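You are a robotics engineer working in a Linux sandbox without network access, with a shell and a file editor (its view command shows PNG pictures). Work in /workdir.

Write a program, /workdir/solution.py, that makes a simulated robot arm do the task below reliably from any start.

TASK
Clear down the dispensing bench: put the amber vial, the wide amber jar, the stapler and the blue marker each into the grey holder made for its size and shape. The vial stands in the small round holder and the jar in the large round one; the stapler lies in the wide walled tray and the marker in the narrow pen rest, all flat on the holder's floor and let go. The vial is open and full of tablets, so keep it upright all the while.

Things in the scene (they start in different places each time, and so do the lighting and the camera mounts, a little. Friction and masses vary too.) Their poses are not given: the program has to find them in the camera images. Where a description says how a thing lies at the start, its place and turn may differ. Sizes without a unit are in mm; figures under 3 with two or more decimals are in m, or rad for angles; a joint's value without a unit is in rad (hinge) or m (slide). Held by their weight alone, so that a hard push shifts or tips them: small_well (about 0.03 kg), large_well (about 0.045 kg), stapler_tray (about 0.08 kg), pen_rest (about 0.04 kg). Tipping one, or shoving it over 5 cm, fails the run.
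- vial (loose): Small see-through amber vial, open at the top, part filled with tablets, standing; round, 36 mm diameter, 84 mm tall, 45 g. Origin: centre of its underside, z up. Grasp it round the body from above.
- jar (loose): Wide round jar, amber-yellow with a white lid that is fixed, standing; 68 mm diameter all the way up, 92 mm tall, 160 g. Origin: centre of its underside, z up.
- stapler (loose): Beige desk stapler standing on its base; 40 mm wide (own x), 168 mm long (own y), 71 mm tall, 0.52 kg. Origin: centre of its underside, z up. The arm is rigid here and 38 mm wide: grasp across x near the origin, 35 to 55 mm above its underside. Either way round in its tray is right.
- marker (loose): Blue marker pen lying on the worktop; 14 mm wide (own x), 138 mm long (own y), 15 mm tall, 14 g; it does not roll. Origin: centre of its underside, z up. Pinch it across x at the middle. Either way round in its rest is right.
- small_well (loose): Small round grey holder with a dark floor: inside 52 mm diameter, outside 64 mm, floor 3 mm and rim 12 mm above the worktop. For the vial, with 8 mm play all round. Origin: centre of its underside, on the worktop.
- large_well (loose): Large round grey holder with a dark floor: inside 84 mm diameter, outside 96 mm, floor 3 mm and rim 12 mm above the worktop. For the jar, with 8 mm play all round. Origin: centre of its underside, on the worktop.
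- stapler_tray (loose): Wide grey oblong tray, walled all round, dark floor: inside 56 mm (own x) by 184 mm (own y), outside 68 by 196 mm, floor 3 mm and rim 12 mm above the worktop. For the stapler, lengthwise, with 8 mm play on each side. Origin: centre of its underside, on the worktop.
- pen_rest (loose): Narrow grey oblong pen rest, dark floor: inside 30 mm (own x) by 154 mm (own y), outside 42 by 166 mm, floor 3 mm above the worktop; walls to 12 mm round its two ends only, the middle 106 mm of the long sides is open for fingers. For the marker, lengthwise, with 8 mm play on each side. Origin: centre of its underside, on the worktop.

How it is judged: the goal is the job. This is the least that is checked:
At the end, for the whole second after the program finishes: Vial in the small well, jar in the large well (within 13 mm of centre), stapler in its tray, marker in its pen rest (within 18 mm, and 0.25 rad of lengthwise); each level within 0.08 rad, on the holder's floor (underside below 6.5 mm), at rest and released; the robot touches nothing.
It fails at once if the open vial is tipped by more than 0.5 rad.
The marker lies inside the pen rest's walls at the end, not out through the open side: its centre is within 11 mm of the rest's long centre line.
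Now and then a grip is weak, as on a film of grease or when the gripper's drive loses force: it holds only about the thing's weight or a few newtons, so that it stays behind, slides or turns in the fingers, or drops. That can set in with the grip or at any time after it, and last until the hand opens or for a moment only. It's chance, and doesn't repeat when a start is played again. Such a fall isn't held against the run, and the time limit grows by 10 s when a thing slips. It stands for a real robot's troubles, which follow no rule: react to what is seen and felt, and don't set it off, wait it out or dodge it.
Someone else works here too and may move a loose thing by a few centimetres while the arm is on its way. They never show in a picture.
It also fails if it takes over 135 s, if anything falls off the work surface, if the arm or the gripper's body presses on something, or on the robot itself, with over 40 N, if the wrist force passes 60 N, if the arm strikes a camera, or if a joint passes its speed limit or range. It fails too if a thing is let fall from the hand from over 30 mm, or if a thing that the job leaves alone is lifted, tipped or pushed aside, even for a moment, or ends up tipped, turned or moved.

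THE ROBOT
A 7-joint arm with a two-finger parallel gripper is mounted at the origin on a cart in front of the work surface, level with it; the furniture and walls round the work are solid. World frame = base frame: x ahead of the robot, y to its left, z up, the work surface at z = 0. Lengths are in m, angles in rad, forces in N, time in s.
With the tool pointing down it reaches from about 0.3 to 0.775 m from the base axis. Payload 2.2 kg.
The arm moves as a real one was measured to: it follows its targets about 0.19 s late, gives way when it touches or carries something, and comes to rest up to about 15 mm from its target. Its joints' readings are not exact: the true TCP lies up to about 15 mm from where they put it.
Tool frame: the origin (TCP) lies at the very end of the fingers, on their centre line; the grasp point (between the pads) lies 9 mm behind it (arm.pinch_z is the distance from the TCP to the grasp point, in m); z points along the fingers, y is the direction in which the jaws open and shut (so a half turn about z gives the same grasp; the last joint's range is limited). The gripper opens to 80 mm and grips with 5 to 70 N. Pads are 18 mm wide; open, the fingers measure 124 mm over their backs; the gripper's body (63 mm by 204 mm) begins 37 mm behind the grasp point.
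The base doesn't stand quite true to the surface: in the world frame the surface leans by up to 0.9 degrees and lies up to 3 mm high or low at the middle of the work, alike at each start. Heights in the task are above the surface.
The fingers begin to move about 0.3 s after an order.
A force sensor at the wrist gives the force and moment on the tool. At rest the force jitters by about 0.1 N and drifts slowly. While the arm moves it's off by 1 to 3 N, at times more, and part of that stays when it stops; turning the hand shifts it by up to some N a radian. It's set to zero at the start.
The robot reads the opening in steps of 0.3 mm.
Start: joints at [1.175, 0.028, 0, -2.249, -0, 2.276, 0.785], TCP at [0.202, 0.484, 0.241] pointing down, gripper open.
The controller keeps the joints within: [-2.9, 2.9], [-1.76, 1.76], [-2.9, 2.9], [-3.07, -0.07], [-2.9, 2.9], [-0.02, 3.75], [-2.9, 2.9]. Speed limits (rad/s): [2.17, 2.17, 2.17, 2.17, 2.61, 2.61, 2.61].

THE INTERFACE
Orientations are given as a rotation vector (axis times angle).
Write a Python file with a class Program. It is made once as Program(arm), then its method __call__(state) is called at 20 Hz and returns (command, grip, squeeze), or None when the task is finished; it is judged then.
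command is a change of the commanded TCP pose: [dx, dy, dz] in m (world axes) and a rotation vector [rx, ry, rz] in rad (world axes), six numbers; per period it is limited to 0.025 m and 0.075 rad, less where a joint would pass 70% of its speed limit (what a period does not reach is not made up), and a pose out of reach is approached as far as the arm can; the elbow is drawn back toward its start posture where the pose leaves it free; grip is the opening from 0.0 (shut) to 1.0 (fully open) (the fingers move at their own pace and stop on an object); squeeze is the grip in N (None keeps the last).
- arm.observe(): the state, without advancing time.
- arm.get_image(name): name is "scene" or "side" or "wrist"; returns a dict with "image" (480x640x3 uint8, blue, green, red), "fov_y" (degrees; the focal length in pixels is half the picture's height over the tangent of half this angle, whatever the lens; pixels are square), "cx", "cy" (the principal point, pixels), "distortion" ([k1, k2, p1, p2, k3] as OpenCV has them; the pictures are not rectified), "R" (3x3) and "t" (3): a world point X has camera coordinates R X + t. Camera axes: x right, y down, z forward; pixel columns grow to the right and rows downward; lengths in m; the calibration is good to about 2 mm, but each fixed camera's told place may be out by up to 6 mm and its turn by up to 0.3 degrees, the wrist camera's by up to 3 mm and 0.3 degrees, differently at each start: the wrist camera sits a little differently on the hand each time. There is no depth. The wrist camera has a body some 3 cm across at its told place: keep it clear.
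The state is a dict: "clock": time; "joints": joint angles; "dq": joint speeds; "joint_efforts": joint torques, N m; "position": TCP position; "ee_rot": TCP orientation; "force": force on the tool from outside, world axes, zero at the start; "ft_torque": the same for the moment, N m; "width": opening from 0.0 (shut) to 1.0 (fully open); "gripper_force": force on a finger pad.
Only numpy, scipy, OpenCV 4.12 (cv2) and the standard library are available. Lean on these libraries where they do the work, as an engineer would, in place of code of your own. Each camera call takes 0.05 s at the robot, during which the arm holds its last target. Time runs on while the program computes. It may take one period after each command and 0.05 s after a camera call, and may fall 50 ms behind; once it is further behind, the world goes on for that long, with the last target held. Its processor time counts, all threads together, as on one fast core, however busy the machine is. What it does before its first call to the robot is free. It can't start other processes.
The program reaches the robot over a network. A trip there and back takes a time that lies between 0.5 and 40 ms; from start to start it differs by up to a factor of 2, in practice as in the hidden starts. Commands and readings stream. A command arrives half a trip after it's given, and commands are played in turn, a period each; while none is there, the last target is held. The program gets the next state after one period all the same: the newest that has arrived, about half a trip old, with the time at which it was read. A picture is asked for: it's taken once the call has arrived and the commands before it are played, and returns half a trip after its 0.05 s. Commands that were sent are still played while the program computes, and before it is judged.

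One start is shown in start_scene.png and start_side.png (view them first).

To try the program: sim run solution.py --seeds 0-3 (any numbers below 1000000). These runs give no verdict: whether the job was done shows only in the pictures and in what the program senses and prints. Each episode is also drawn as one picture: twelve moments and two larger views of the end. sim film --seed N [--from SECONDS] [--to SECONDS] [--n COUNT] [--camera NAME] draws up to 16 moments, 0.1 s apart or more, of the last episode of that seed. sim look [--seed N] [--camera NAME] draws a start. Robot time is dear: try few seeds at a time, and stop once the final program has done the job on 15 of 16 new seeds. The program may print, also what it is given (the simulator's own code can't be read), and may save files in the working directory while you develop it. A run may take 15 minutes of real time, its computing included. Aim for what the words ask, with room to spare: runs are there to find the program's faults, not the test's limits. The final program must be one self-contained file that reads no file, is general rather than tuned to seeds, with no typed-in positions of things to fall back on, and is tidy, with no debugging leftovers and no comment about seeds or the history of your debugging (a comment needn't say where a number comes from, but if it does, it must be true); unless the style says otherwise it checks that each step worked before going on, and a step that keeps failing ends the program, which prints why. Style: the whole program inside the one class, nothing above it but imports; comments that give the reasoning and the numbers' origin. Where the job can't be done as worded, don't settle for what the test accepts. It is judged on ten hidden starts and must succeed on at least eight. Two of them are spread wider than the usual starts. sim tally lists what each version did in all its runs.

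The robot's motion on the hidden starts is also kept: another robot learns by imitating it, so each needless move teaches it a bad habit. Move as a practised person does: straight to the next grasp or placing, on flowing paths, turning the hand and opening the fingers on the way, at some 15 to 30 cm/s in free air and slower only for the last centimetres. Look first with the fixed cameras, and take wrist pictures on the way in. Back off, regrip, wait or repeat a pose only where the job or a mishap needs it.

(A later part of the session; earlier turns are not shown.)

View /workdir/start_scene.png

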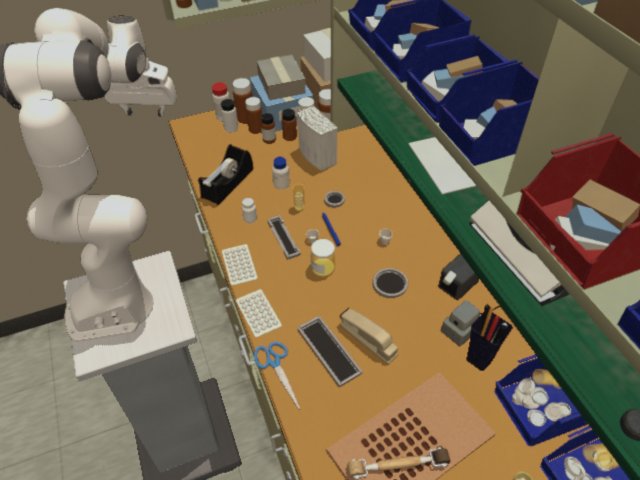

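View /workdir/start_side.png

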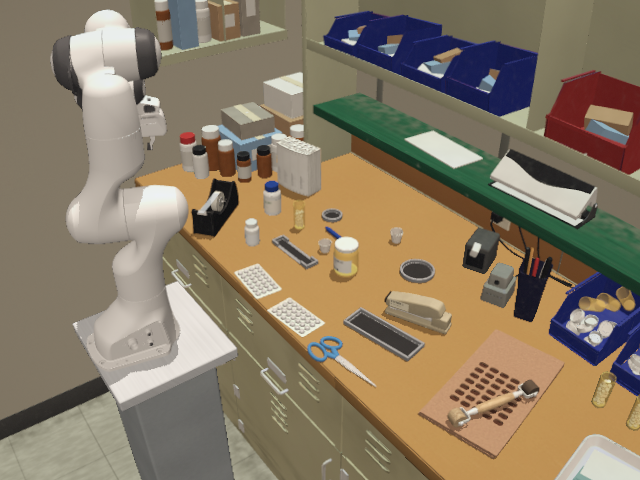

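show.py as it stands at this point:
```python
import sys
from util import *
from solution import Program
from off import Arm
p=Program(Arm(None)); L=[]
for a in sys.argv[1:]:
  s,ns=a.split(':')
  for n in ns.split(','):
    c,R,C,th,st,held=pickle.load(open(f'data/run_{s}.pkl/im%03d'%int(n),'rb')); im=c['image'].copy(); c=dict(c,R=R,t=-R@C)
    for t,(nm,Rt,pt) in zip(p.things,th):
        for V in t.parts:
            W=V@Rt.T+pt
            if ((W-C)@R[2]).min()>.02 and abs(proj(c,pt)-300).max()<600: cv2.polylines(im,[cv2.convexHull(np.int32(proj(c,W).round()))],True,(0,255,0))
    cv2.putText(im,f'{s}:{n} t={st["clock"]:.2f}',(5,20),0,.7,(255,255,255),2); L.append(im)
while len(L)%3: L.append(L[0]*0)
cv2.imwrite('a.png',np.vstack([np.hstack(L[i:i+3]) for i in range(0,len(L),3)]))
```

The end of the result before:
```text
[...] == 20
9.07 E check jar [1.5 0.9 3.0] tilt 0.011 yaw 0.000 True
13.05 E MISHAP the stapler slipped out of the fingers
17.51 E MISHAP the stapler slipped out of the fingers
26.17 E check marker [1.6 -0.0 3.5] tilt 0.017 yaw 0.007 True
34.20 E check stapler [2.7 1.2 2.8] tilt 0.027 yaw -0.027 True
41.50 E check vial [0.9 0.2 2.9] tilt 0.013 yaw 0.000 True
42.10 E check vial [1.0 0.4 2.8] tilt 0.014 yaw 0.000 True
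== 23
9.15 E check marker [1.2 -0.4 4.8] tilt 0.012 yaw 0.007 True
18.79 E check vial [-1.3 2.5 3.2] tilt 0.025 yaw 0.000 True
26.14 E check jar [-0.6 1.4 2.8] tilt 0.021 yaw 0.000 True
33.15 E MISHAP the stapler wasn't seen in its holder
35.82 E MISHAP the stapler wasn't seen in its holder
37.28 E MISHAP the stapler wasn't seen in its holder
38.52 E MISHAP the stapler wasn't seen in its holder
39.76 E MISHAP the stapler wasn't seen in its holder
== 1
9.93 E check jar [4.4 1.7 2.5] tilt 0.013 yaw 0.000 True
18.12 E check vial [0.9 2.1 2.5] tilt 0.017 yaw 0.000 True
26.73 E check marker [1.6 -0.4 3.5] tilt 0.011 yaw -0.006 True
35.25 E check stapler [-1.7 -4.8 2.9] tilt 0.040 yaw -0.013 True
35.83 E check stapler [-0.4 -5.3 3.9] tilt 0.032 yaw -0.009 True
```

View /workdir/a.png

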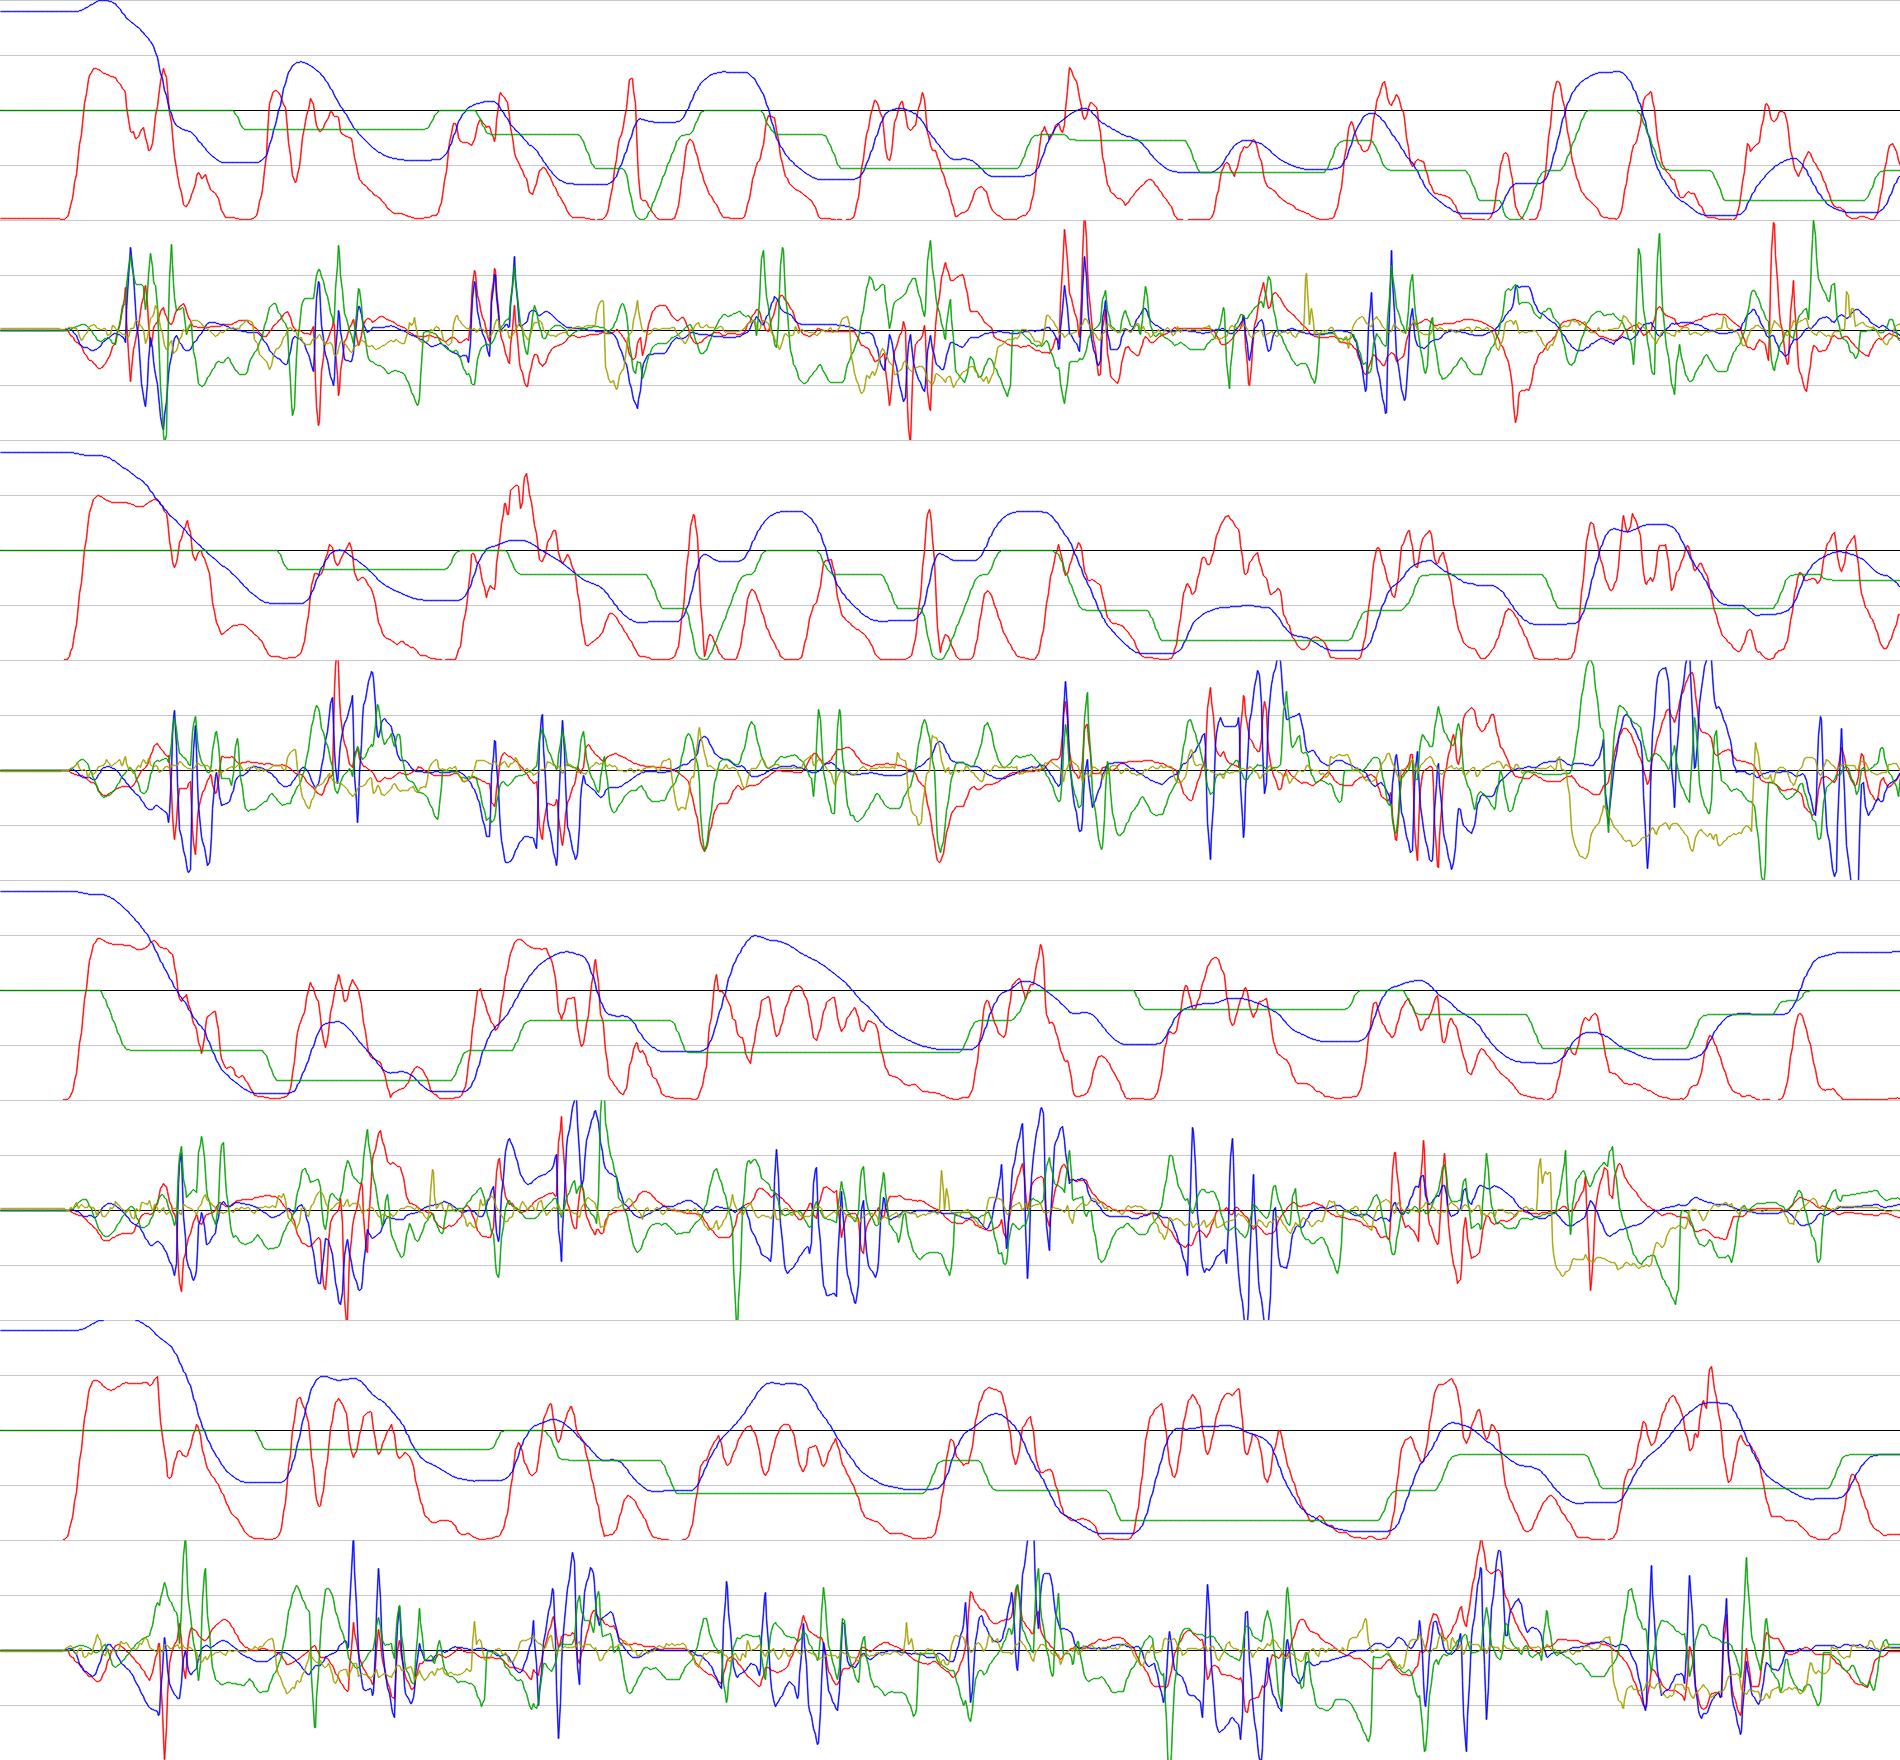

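```bash
cd /workdir; c(){ awk -v a=$2 -v b=$3 '$1>a&&$1<b' data/run_$1.pkl/log | sed 's/ b \[[^]]*\]//; s/cpu.*//'; }; c 10 10.6 12; c 10 27.5 28.6; c 20 12.3 13.1; grep -v ' [Tv] ' data/run_23.pkl/log | awk '$1>26&&$1<37'; grep ' H ' data/run_1.pkl/log; python3 show.py 23:$(grep 'V.*wrist stapler False' data/run_23.pkl/log | awk '$1>31{print $3}' | head -3 | paste -sd,)
```

View /workdir/a.png

```text
10.63 e arrived False
10.63 T [451.5 21.1 44.7 1567.6 10.6 5.5] tg [449.0 22.6 40.6 1569.7] dr [-1.3 0.6 0.4 2.1] F [-0.2 -0.4 -0.3] M [2.0 17.2] w 62.1/0 g 0.0 
10.68 T [451.3 21.5 43.1 1566.1 9.3 5.0] tg [449.0 22.6 40.6 1569.7] dr [-1.2 0.4 0.2 2.9] F [-0.5 -0.4 -0.2] M [5.7 22.2] w 62.1/0 g 0.0 
10.73 T [451.0 21.8 41.8 1565.1 8.0 5.1] tg [449.0 22.6 40.6 1569.7] dr [-1.0 0.2 -0.1 3.2] F [-0.1 -0.3 -0.3] M [-3.0 -0.7] w 62.1/0 g 0.0 
10.78 T [450.6 22.0 41.2 1564.7 6.9 6.3] tg [449.0 22.6 40.6 1569.7] dr [-0.6 0.2 -0.6 3.1] F [-0.0 -0.4 0.1] M [-9.6 7.8] w 62.1/0 g 0.0 
10.83 T [450.3 22.1 41.0 1564.4 5.9 6.9] tg [449.0 22.6 40.6 1569.7] dr [-0.5 0.2 -0.4 3.0] F [-0.1 -0.3 -0.0] M [-9.4 6.3] w 62.1/0 g 0.0 
10.88 T [450.2 22.3 40.9 1564.1 5.0 7.2] tg [449.0 22.6 40.6 1569.7] dr [-0.5 0.1 -0.2 3.2] F [-0.1 -0.4 0.2] M [-14.3 2.2] w 62.1/0 g 0.0 
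10.93 T [450.0 22.4 40.8 1564.0 4.1 7.6] tg [449.0 22.6 40.6 1569.7] dr [-0.6 0.1 -0.1 3.9] F [-0.0 -0.3 0.3] M [-6.6 -1.9] w 62.1/0 g 0.0 
10.98 T [449.9 22.4 40.7 1564.2 3.3 8.0] tg [449.0 22.6 40.6 1569.7] dr [-0.7 0.1 0.0 4.4] F [-0.0 -0.2 0.3] M [-18.2 5.3] w 61.6/0 g 0.0 
11.03 T [449.7 22.5 40.6 1564.3 2.4 8.4] tg [449.0 22.6 40.6 1569.7] dr [-0.6 0.1 0.1 4.9] F [-0.4 -0.4 0.2] M [-14.7 -6.5] w 58.6/0 g 0.0 
11.08 T [449.5 22.5 40.5 1564.2 1.7 8.7] tg [449.0 22.6 40.6 1569.7] dr [-0.6 0.1 0.1 5.5] F [-0.2 -0.5 0.3] M [-16.8 9.0] w 54.3/0 g 0.0 
11.13 T [449.4 22.5 40.4 1564.0 1.1 9.0] tg [449.0 22.6 40.6 1569.7] dr [-0.5 0.0 0.2 5.7] F [-0.1 -0.3 0.4] M [-20.0 6.1] w 49.5/0 g 0.0 
11.18 T [449.3 22.6 40.4 1563.7 0.6 9.1] tg [449.0 22.6 40.6 1569.7] dr [-0.4 0.0 0.2 6.0] F [-0.3 -0.4 0.4] M [-17.7 -1.1] w 44.8/0 g 0.0 
11.23 T [449.3 22.6 40.3 1563.5 0.0 9.2] tg [449.0 22.6 40.6 1569.7] dr [-0.4 -0.0 0.3 6.3] F [-0.1 -0.5 0.4] M [-22.6 31.5] w 39.7/0 g 0.2 
11.28 T [449.3 22.6 40.3 1563.3 -0.4 8.7] tg [449.0 22.6 40.6 1569.7] dr [-0.4 -0.1 0.3 6.4] F [-0.2 -0.6 0.3] M [-127.3 -90.3] w 37.5/0 g 65.0 
11.33 e place stapler
11.33 T [449.3 22.6 40.3 1563.1 -0.8 8.6] tg [449.0 22.6 42.0 1569.7] dr [-0.4 -0.1 0.3 6.7] F [-1.1 -0.4 2.2] M [-71.9 154.7] w 37.5/0 g 65.0 
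11.38 T [449.3 22.6 40.3 1562.9 -1.2 8.5] tg [449.0 22.6 44.7 1569.7] dr [-0.3 -0.1 0.2 5.4] F [-1.1 -0.5 2.6] M [-90.9 169.0] w 37.5/0 g 65.0 
11.43 T [449.3 22.7 40.3 1562.6 -1.6 8.5] tg [449.0 22.6 49.8 1569.7] dr [-0.2 -0.1 0.2 4.4] F [-1.1 -0.5 2.7] M [-112.9 160.6] w 37.5/0 g 65.0 
11.48 T [449.4 22.7 40.4 1562.4 -1.9 8.2] tg [449.2 22.5 56.8 1569.8] dr [-0.3 -0.0 0.0 3.7] F [-0.2 -0.3 -3.4] M [-75.3 -27.2] w 37.5/0 g 65.0 
11.53 T [449.5 22.7 41.0 1562.4 -2.1 7.2] tg [450.0 22.2 65.6 1569.9] dr [-0.3 -0.1 -0.3 3.2] F [0.2 0.1 -4.5] M [-9.4 8.2] w 37.5/0 g 52.6 
11.58 T [449.5 22.8 42.5 1562.4 -2.7 4.9] tg [452.1 21.4 73.4 1570.3] dr [-0.3 -0.2 0.1 4.0] F [0.1 -0.6 -4.8] M [-36.7 45.2] w 37.5/0 g 47.7 
11.63 T [449.4 23.0 45.5 1562.9 -3.6 1.2] tg [456.0 20.0 80.1 1571.1] dr [-0.2 -0.4 0.3 3.7] F [-0.1 -0.3 -4.6] M [-69.9 -11.6] w 37.5/0 g 47.2 
11.68 T [449.2 23.5 50.4 1565.7 -4.8 -0.3] tg [462.2 17.6 86.9 1572.3] dr [0.1 -0.8 1.0 1.0] F [-1.0 -0.6 -5.6] M [-34.2 70.8] w 37.5/0 g 47.1 
11.73 T [449.5 24.2 57.1 1569.6 -6.4 0.2] tg [470.5 14.5 94.4 1573.9] dr [-0.1 -1.4 1.6 -2.2] F [-1.2 -0.4 -4.4] M [-24.6 196.7] w 37.5/0 g 47.1 
11.78 T [451.1 24.7 64.7 1572.3 -8.3 0.3] tg [479.7 11.1 102.2 1575.6] dr [-0.5 -2.1 2.5 -3.5] F [-0.9 0.7 -3.6] M [11.3 156.3] w 37.2/0 g 47.1 
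11.83 T [453.9 24.8 72.4 1574.4 -10.0 0.2] tg [488.9 7.6 109.9 1577.3] dr [-0.8 -2.7 2.3 -3.5] F [-1.9 0.5 -3.6] M [27.7 202.5] w 37.0/0 g 47.1 
11.88 E MISHAP the stapler slipped out of the fingers
11.88 e let_go stapler
11.88 T [458.9 24.2 80.5 1576.7 -11.4 0.1] tg [488.9 7.6 109.9 1577.3] dr [-1.3 -3.4 1.0 -3.7] F [-2.0 0.4 -0.8] M [26.8 231.7] w 31.7/62 g 0.0 
11.93 T [466.6 22.7 89.7 1579.3 -12.7 -1.9] tg [488.9 7.6 109.9 1577.3] dr [-2.2 -4.6 -1.2 -4.9] F [-0.8 -0.0 -0.5] M [19.6 107.3] w 21.9/62 g 0.0 
11.98 T [475.6 20.3 99.2 1581.5 -13.7 -3.3] tg [488.9 7.6 109.9 1577.3] dr [-2.7 -5.8 -3.2 -6.0] F [0.4 0.3 -0.0] M [14.0 58.2] w 11.8/62 g 0.0 
27.53 T [558.2 -332.3 10.6 1761.6 2.2 2.5] tg [559.4 -332.5 3.7 1766.3] dr [0.6 -0.0 -3.5 2.2] F [-0.0 -0.1 -0.1] M [-35.2 22.2] w 36.0/0 g 0.0 
27.58 T [558.1 -332.3 9.1 1762.1 1.2 2.8] tg [559.4 -332.5 3.7 1766.3] dr [0.7 -0.1 -3.3 2.0] F [-0.1 -0.5 -0.3] M [-40.5 11.2] w 36.0/0 g 0.0 
27.63 T [558.0 -332.3 8.2 1762.6 0.2 3.1] tg [559.4 -332.5 3.7 1766.3] dr [0.8 -0.1 -3.0 1.7] F [-0.1 -0.4 -0.1] M [-25.7 25.2] w 36.0/0 g 0.0 
27.68 T [558.0 -332.3 7.8 1763.2 -0.4 3.2] tg [559.4 -332.5 3.7 1766.3] dr [0.8 -0.2 -2.5 1.4] F [0.1 -0.5 0.1] M [-23.1 19.5] w 36.0/0 g 0.0 
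27.73 T [558.0 -332.3 7.6 1763.7 -0.8 3.0] tg [559.4 -332.5 3.7 1766.3] dr [0.9 -0.2 -2.7 1.4] F [-0.0 -0.5 0.0] M [-30.6 12.8] w 36.0/0 g 0.0 
27.78 T [558.1 -332.2 7.6 1764.2 -1.0 2.6] tg [559.4 -332.5 3.7 1766.3] dr [1.0 -0.3 -3.1 1.4] F [0.0 -0.3 0.2] M [-27.1 18.5] w 35.7/0 g 0.0 
27.83 T [558.2 -332.2 7.7 1764.6 -1.2 2.3] tg [559.4 -332.5 3.7 1766.3] dr [1.0 -0.4 -3.6 1.4] F [0.2 -0.2 0.3] M [-28.6 16.2] w 32.7/0 g 0.0 
27.88 T [558.4 -332.1 7.7 1764.9 -1.3 2.0] tg [559.4 -332.5 3.7 1766.3] dr [1.0 -0.4 -3.9 1.4] F [0.2 -0.4 -0.2] M [-29.2 18.8] w 28.4/0 g 0.0 
27.93 T [558.4 -332.1 7.7 1765.0 -1.3 1.9] tg [559.4 -332.5 3.7 1766.3] dr [0.9 -0.5 -4.0 1.2] F [0.4 -0.4 -0.0] M [-33.5 15.4] w 23.6/0 g 0.0 
27.98 T [558.5 -332.0 7.7 1765.1 -1.4 1.7] tg [559.4 -332.5 3.7 1766.3] dr [0.9 -0.5 -4.0 1.1] F [0.2 -0.5 0.3] M [-29.9 6.6] w 18.9/0 g 0.0 
28.03 T [558.5 -332.0 7.7 1765.2 -1.4 1.7] tg [559.4 -332.5 3.7 1766.3] dr [0.8 -0.5 -4.0 1.1] F [-0.2 -0.4 0.2] M [-29.5 44.4] w 14.1/0 g 20.2 
28.08 e place marker
28.08 T [558.6 -332.0 7.7 1765.2 -1.5 1.6] tg [559.4 -332.5 5.2 1766.3] dr [0.8 -0.5 -4.0 1.1] F [0.2 -0.5 -0.0] M [-24.4 24.0] w 14.1/0 g 20.0 
28.13 T [558.6 -332.0 7.7 1765.2 -1.5 1.6] tg [559.4 -332.5 7.8 1766.2] dr [0.6 -0.4 -3.1 0.8] F [-0.1 -0.4 0.1] M [-26.2 24.8] w 14.1/0 g 20.0 
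28.18 T [558.6 -332.0 7.7 1765.2 -1.5 1.5] tg [559.3 -332.5 12.9 1766.2] dr [0.5 -0.3 -2.4 0.7] F [0.2 -0.4 0.3] M [-32.9 17.5] w 14.1/0 g 20.0 
28.23 T [558.6 -332.0 7.7 1765.2 -1.5 1.5] tg [559.2 -332.5 19.9 1766.0] dr [0.3 -0.2 -1.9 0.5] F [-0.1 -0.3 -0.1] M [-20.2 30.9] w 14.1/0 g 20.0 
28.28 T [558.7 -332.1 7.9 1765.2 -1.3 1.2] tg [558.6 -332.6 28.5 1764.7] dr [0.2 -0.1 -1.5 0.4] F [0.1 -0.3 -0.2] M [-21.4 31.5] w 14.3/0 g 3.6 
28.33 T [559.0 -332.2 8.7 1765.4 -0.5 0.3] tg [556.9 -332.8 35.3 1761.2] dr [-0.0 -0.0 -1.1 0.4] F [-0.2 -0.5 -1.0] M [-13.9 48.5] w 14.3/0 g 1.4 
28.38 T [559.8 -332.7 10.9 1765.7 1.2 -1.7] tg [553.8 -333.1 40.0 1755.0] dr [-0.7 0.3 -0.5 0.2] F [-0.2 0.1 -1.9] M [-28.9 28.0] w 14.3/0 g 1.2 
28.43 T [560.7 -333.2 14.8 1765.7 2.1 -3.0] tg [548.8 -333.7 43.7 1744.9] dr [-1.3 0.7 0.6 0.1] F [-0.4 0.4 -1.4] M [-26.0 3.8] w 14.3/0 g 1.2 
28.48 E MISHAP the marker slipped out of the fingers
28.48 e let_go marker
28.48 T [561.1 -333.7 20.4 1765.4 2.4 -3.7] tg [548.8 -333.7 43.7 1744.9] dr [-1.6 0.9 1.9 0.1] F [0.6 -0.4 -0.6] M [-26.0 -24.4] w 6.8/36 g 0.0 
28.53 T [560.9 -334.2 26.7 1764.4 3.5 -5.2] tg [548.8 -333.7 43.7 1744.9] dr [-2.3 1.3 3.5 -0.5] F [0.9 0.2 0.7] M [-11.6 -32.7] w 2.3/36 g 0.0 
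28.58 T [559.6 -334.8 32.6 1762.3 5.9 -8.3] tg [548.8 -333.7 43.7 1744.9] dr [-3.0 1.7 3.8 -2.6] F [1.4 -0.3 0.8] M [-54.8 -129.5] w 0.8/36 g 0.0 
12.35 T [618.3 -271.6 43.3 1737.3 -2.5 -1.3] tg [618.6 -271.8 40.4 1736.8] dr [0.3 -0.1 -2.9 -0.5] F [-0.6 -0.5 0.3] M [-33.7 34.3] w 55.1/0 g 0.0 
12.40 T [618.3 -271.6 43.3 1737.9 -2.3 -1.3] tg [618.6 -271.8 40.4 1736.8] dr [0.3 -0.1 -2.9 -1.1] F [-0.8 -0.4 0.3] M [-36.3 44.4] w 50.5/0 g 0.0 
12.45 T [618.3 -271.6 43.3 1738.4 -2.2 -1.2] tg [618.6 -271.8 40.4 1736.8] dr [0.2 -0.2 -2.9 -1.7] F [-0.8 -0.4 -0.0] M [-31.6 36.4] w 45.5/0 g 0.0 
12.50 T [618.3 -271.6 43.2 1738.9 -2.2 -1.1] tg [618.6 -271.8 40.4 1736.8] dr [0.2 -0.2 -2.8 -2.1] F [-0.8 -0.3 -0.0] M [-40.1 49.4] w 40.7/0 g 0.0 
12.55 T [618.4 -271.6 43.2 1739.3 -2.2 -1.1] tg [618.6 -271.8 40.4 1736.8] dr [0.2 -0.2 -2.8 -2.6] F [-1.0 -0.2 0.7] M [59.9 197.7] w 37.5/0 g 65.0 
12.60 e place stapler
12.60 T [618.4 -271.6 43.2 1739.7 -2.2 -1.1] tg [618.6 -271.8 41.8 1736.8] dr [0.2 -0.2 -2.8 -3.0] F [-1.2 0.0 0.9] M [19.9 226.9] w 37.5/0 g 65.0 
12.65 T [618.4 -271.6 43.2 1740.0 -2.3 -1.1] tg [618.6 -271.8 44.5 1736.8] dr [0.1 -0.1 -2.2 -2.6] F [-1.3 -0.1 0.9] M [27.8 238.9] w 37.5/0 g 65.0 
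12.70 T [618.4 -271.6 43.2 1740.3 -2.3 -1.2] tg [618.6 -271.8 49.6 1736.8] dr [0.1 -0.1 -1.7 -2.3] F [-1.3 0.2 1.1] M [32.6 264.2] w 37.5/0 g 65.0 
12.75 T [618.5 -271.7 43.3 1740.6 -2.2 -1.4] tg [618.6 -271.8 56.6 1736.8] dr [-0.0 -0.0 -1.4 -2.1] F [-1.2 -0.3 -1.6] M [-35.1 171.0] w 37.5/0 g 43.6 
12.80 T [618.6 -271.8 43.5 1741.0 -1.8 -1.6] tg [618.6 -271.8 65.7 1736.8] dr [-0.1 0.1 -1.1 -2.2] F [-1.2 -0.0 -2.8] M [25.6 220.1] w 37.5/0 g 31.1 
12.85 T [618.8 -272.0 44.1 1741.8 -0.8 -1.8] tg [618.6 -271.8 76.7 1736.8] dr [-0.2 0.2 -0.4 -3.2] F [-1.7 -0.1 -3.7] M [-19.6 268.2] w 37.5/0 g 29.9 
12.90 T [619.0 -272.2 46.0 1743.2 0.2 -1.7] tg [618.6 -271.8 89.1 1736.8] dr [-0.4 0.4 0.6 -4.4] F [-1.8 -0.5 -3.4] M [-55.9 269.8] w 37.5/0 g 29.7 
12.95 T [619.3 -272.4 49.8 1744.9 0.8 -0.9] tg [618.6 -271.7 101.6 1736.7] dr [-0.6 0.5 1.8 -5.6] F [-1.5 -0.1 -3.4] M [-61.0 238.6] w 37.5/0 g 29.7 
13.00 T [619.7 -272.6 55.9 1747.0 1.0 0.5] tg [618.7 -270.9 112.8 1736.2] dr [-0.8 0.5 2.9 -6.9] F [-1.5 -0.1 -3.6] M [-56.8 220.0] w 37.2/0 g 29.7 
13.05 E MISHAP the stapler slipped out of the fingers
13.05 e let_go stapler
13.05 T [620.1 -272.7 64.6 1749.4 0.9 2.5] tg [618.7 -270.9 112.8 1736.2] dr [-1.1 0.6 3.4 -8.4] F [-0.9 0.4 -2.0] M [-7.4 165.5] w 31.2/62 g 0.0 
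26.14 V 34 wrist large well True [660.7 -231.1 0.3] [1.3 0.8 3.3] d [-0.1 -0.0 0.0] 0.98/0.59
26.14 V 34 wrist stapler False [443.0 -284.0 0.0] [0.0 0.0 0.0] d [0.0 0.0 0.0]
26.14 V 34 wrist jar True [660.1 -229.4 3.2] [11.4 17.1 -3.5] d [-0.7 2.1 0.2] 0.99/1.00
26.14 E check jar [-0.6 1.4 2.8] tilt 0.021 yaw 0.000 True
26.68 V 35 wrist stapler False [443.0 -284.0 0.0] [0.0 0.0 0.0] d [0.0 0.0 0.0] 0.88/0.30 0.88/0.30 0.88/0.30 0.68/0.30 0.68/0.30
27.07 V 36 wrist stapler True [440.9 -289.5 1.4] [-0.9 -3.3 -43.2] d [-2.1 -5.5 1.4] 0.55/1.00 0.01/0.89 0.45/1.00 0.01/0.84 0.00/1.00
27.48 V 37 wrist stapler False [440.9 -289.4 1.4] [-0.9 -3.3 -43.1] d [0.0 0.0 0.0] 0.29/0.82 0.00/1.00 0.05/1.00 0.00/1.00 0.08/1.00
27.88 V 38 wrist stapler False [440.9 -289.4 1.4] [-0.9 -3.3 -43.0] d [0.0 0.0 0.0] 0.27/1.00 0.00/0.84 0.02/0.81 0.04/0.85 0.03/0.74
28.57 e arrived False
29.27 e place stapler
29.47 H 39 [-2.4 0.1 43.5] [-6.3 0.2] ('[-2.4 0.1 43.5]', '[-6.3 0.2]') 0.80/0.54
29.47 V 39 wrist stapler tray True [530.1 -299.6 -0.5] [1.1 -0.2 -100.7] d [0.1 -0.2 -0.0] 0.88/0.48
29.86 H 40 [-2.4 0.1 43.5] [-6.3 0.2] ('[-2.4 0.2 43.8]', '[-5.0 0.2]') 0.74/0.54
29.86 V 40 wrist stapler tray True [530.1 -299.7 -0.6] [1.0 -0.1 -100.7] d [0.0 -0.1 -0.0] 0.97/0.71
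30.25 H 41 [-2.4 0.1 43.5] [-6.3 0.2] ('[-2.4 0.1 44.1]', '[-4.6 0.6]') 0.68/0.54
30.25 V 41 wrist stapler tray True [530.1 -299.8 -0.6] [0.8 -0.1 -100.7] d [-0.0 -0.1 -0.0] 0.89/0.46
30.90 e arrived False
31.60 e let_go stapler
32.00 e withdraw stapler
32.55 V 42 wrist stapler tray True [530.2 -299.7 -0.6] [1.0 -0.0 -100.4] d [0.1 0.1 -0.0] 0.92/0.72
32.55 V 42 wrist stapler False [530.9 -300.1 3.0] [0.0 0.0 -91.0] d [0.0 0.0 0.0] 0.00/0.82 0.00/0.92 0.00/1.00 -0.00/0.81 0.04/1.00
32.90 e arrived False
33.15 V 43 wrist stapler False [530.9 -300.1 3.0] [0.0 0.0 -91.0] d [0.0 0.0 0.0] 0.11/1.00 0.17/1.00 0.00/0.87 0.11/1.00 0.02/0.89
33.15 E MISHAP the stapler wasn't seen in its holder
33.15 e let_go stapler
33.64 e look_for stapler
34.19 V 44 wrist stapler tray True [530.2 -299.8 -0.6] [1.0 0.1 -100.5] d [0.0 -0.1 0.0] 0.97/0.88
34.19 V 44 wrist stapler False [530.9 -300.1 3.0] [0.0 0.0 -91.0] d [0.0 0.0 0.0] 0.08/1.00 0.08/1.00 0.00/1.00 0.08/1.00 0.04/1.00
34.58 V 45 wrist stapler tray True [530.2 -299.9 -0.6] [1.0 0.3 -100.7] d [0.1 -0.0 0.0] 0.92/0.88
34.58 V 45 wrist stapler False [530.9 -300.1 3.0] [0.0 0.0 -91.0] d [0.0 0.0 0.0] 0.08/1.00 0.12/1.00 0.06/1.00 0.05/1.00 0.05/1.00
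34.73 e arrived False
34.98 V 46 wrist stapler False [530.9 -300.1 3.0] [0.0 0.0 -91.0] d [0.0 0.0 0.0] 0.19/1.00 0.06/0.62 0.07/0.87 0.00/0.66 0.10/0.91
34.98 e withdraw stapler
35.57 e arrived False
35.82 V 49 wrist stapler False [539.0 -296.0 0.0] [0.0 0.0 -130.9] d [0.0 0.0 0.0] 0.18/1.00 0.04/1.00 0.07/1.00 0.09/1.00 0.07/1.00
35.82 E MISHAP the stapler wasn't seen in its holder
35.82 e let_go stapler
35.82 e look_for stapler
36.21 e arrived False
36.46 V 50 wrist stapler False [539.0 -296.0 0.0] [0.0 0.0 -130.9] d [0.0 0.0 0.0] 0.16/1.00 0.04/0.72 0.00/0.69 -0.00/0.60 0.03/0.72
36.46 e withdraw stapler
5.68 H 7 [-1.6 0.0 64.8] [9.1 -0.0] None 0.47/0.58 0.47/0.58 0.46/0.58
6.42 H 8 [-1.6 0.0 64.8] [9.1 -0.0] None 0.40/0.58 0.40/0.58 0.40/0.58
6.90 H 9 [-1.6 0.0 64.8] [9.1 -0.0] None 0.47/0.58 0.47/0.58 0.46/0.58
7.28 H 10 [-1.6 0.0 64.8] [9.1 -0.0] None 0.47/0.58 0.47/0.58 0.46/0.58
13.48 H 18 [0.2 -0.0 55.7] [-3.1 0.0] ('[0.3 -0.1 54.8]', '[-3.5 -0.2]') 0.93/0.53
14.22 H 19 [0.2 -0.0 55.7] [-3.1 0.0] ('[0.2 -0.1 54.9]', '[-3.8 -0.6]') 0.91/0.53
14.95 H 20 [0.2 -0.0 55.7] [-3.1 0.0] ('[0.3 -0.1 54.8]', '[-3.4 -0.3]') 0.98/0.53
15.32 H 21 [0.2 -0.0 55.7] [-3.1 0.0] ('[0.4 -0.1 54.7]', '[-3.1 -0.3]') 0.98/0.53
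21.88 H 29 [-0.0 0.0 7.8] [-3.7 -0.0] ('[-0.1 -0.5 8.9]', '[-18.1 -0.3]') 0.92/0.48
22.61 H 30 [-0.0 0.0 7.8] [-3.7 -0.0] ('[-0.1 -0.4 8.7]', '[-21.8 -0.2]') 0.92/0.48
23.34 H 31 [-0.0 0.0 7.8] [-3.7 -0.0] ('[-0.2 -0.5 8.7]', '[-17.3 -0.3]') 0.92/0.48
23.73 H 32 [-0.0 0.0 7.8] [-3.7 -0.0] ('[-0.1 -0.4 8.5]', '[-18.0 -0.2]') 0.92/0.48
24.11 H 33 [-0.0 0.0 7.8] [-3.7 -0.0] ('[-0.1 -0.3 8.0]', '[-23.9 -0.2]') 0.92/0.48
24.49 H 34 [-0.0 0.0 7.8] [-3.7 -0.0] ('[0.0 -0.3 5.9]', '[-13.2 -0.1]') 0.92/0.47
31.01 H 41 [1.0 -0.0 42.4] [-5.7 0.0] ('[-0.1 -0.1 43.6]', '[19.9 -0.0]') 0.87/0.50
31.74 H 42 [1.0 -0.0 42.4] [-5.7 0.0] ('[0.1 -0.1 44.0]', '[17.0 0.4]') 0.93/0.50
32.42 H 43 [1.0 -0.0 42.4] [-5.7 0.0] ('[-0.3 -0.1 43.6]', '[26.4 0.1]') 0.93/0.50
32.81 H 44 [1.0 -0.0 42.4] [-5.7 0.0] ('[0.4 -0.1 44.6]', '[11.6 -0.1]') 0.70/0.50
```

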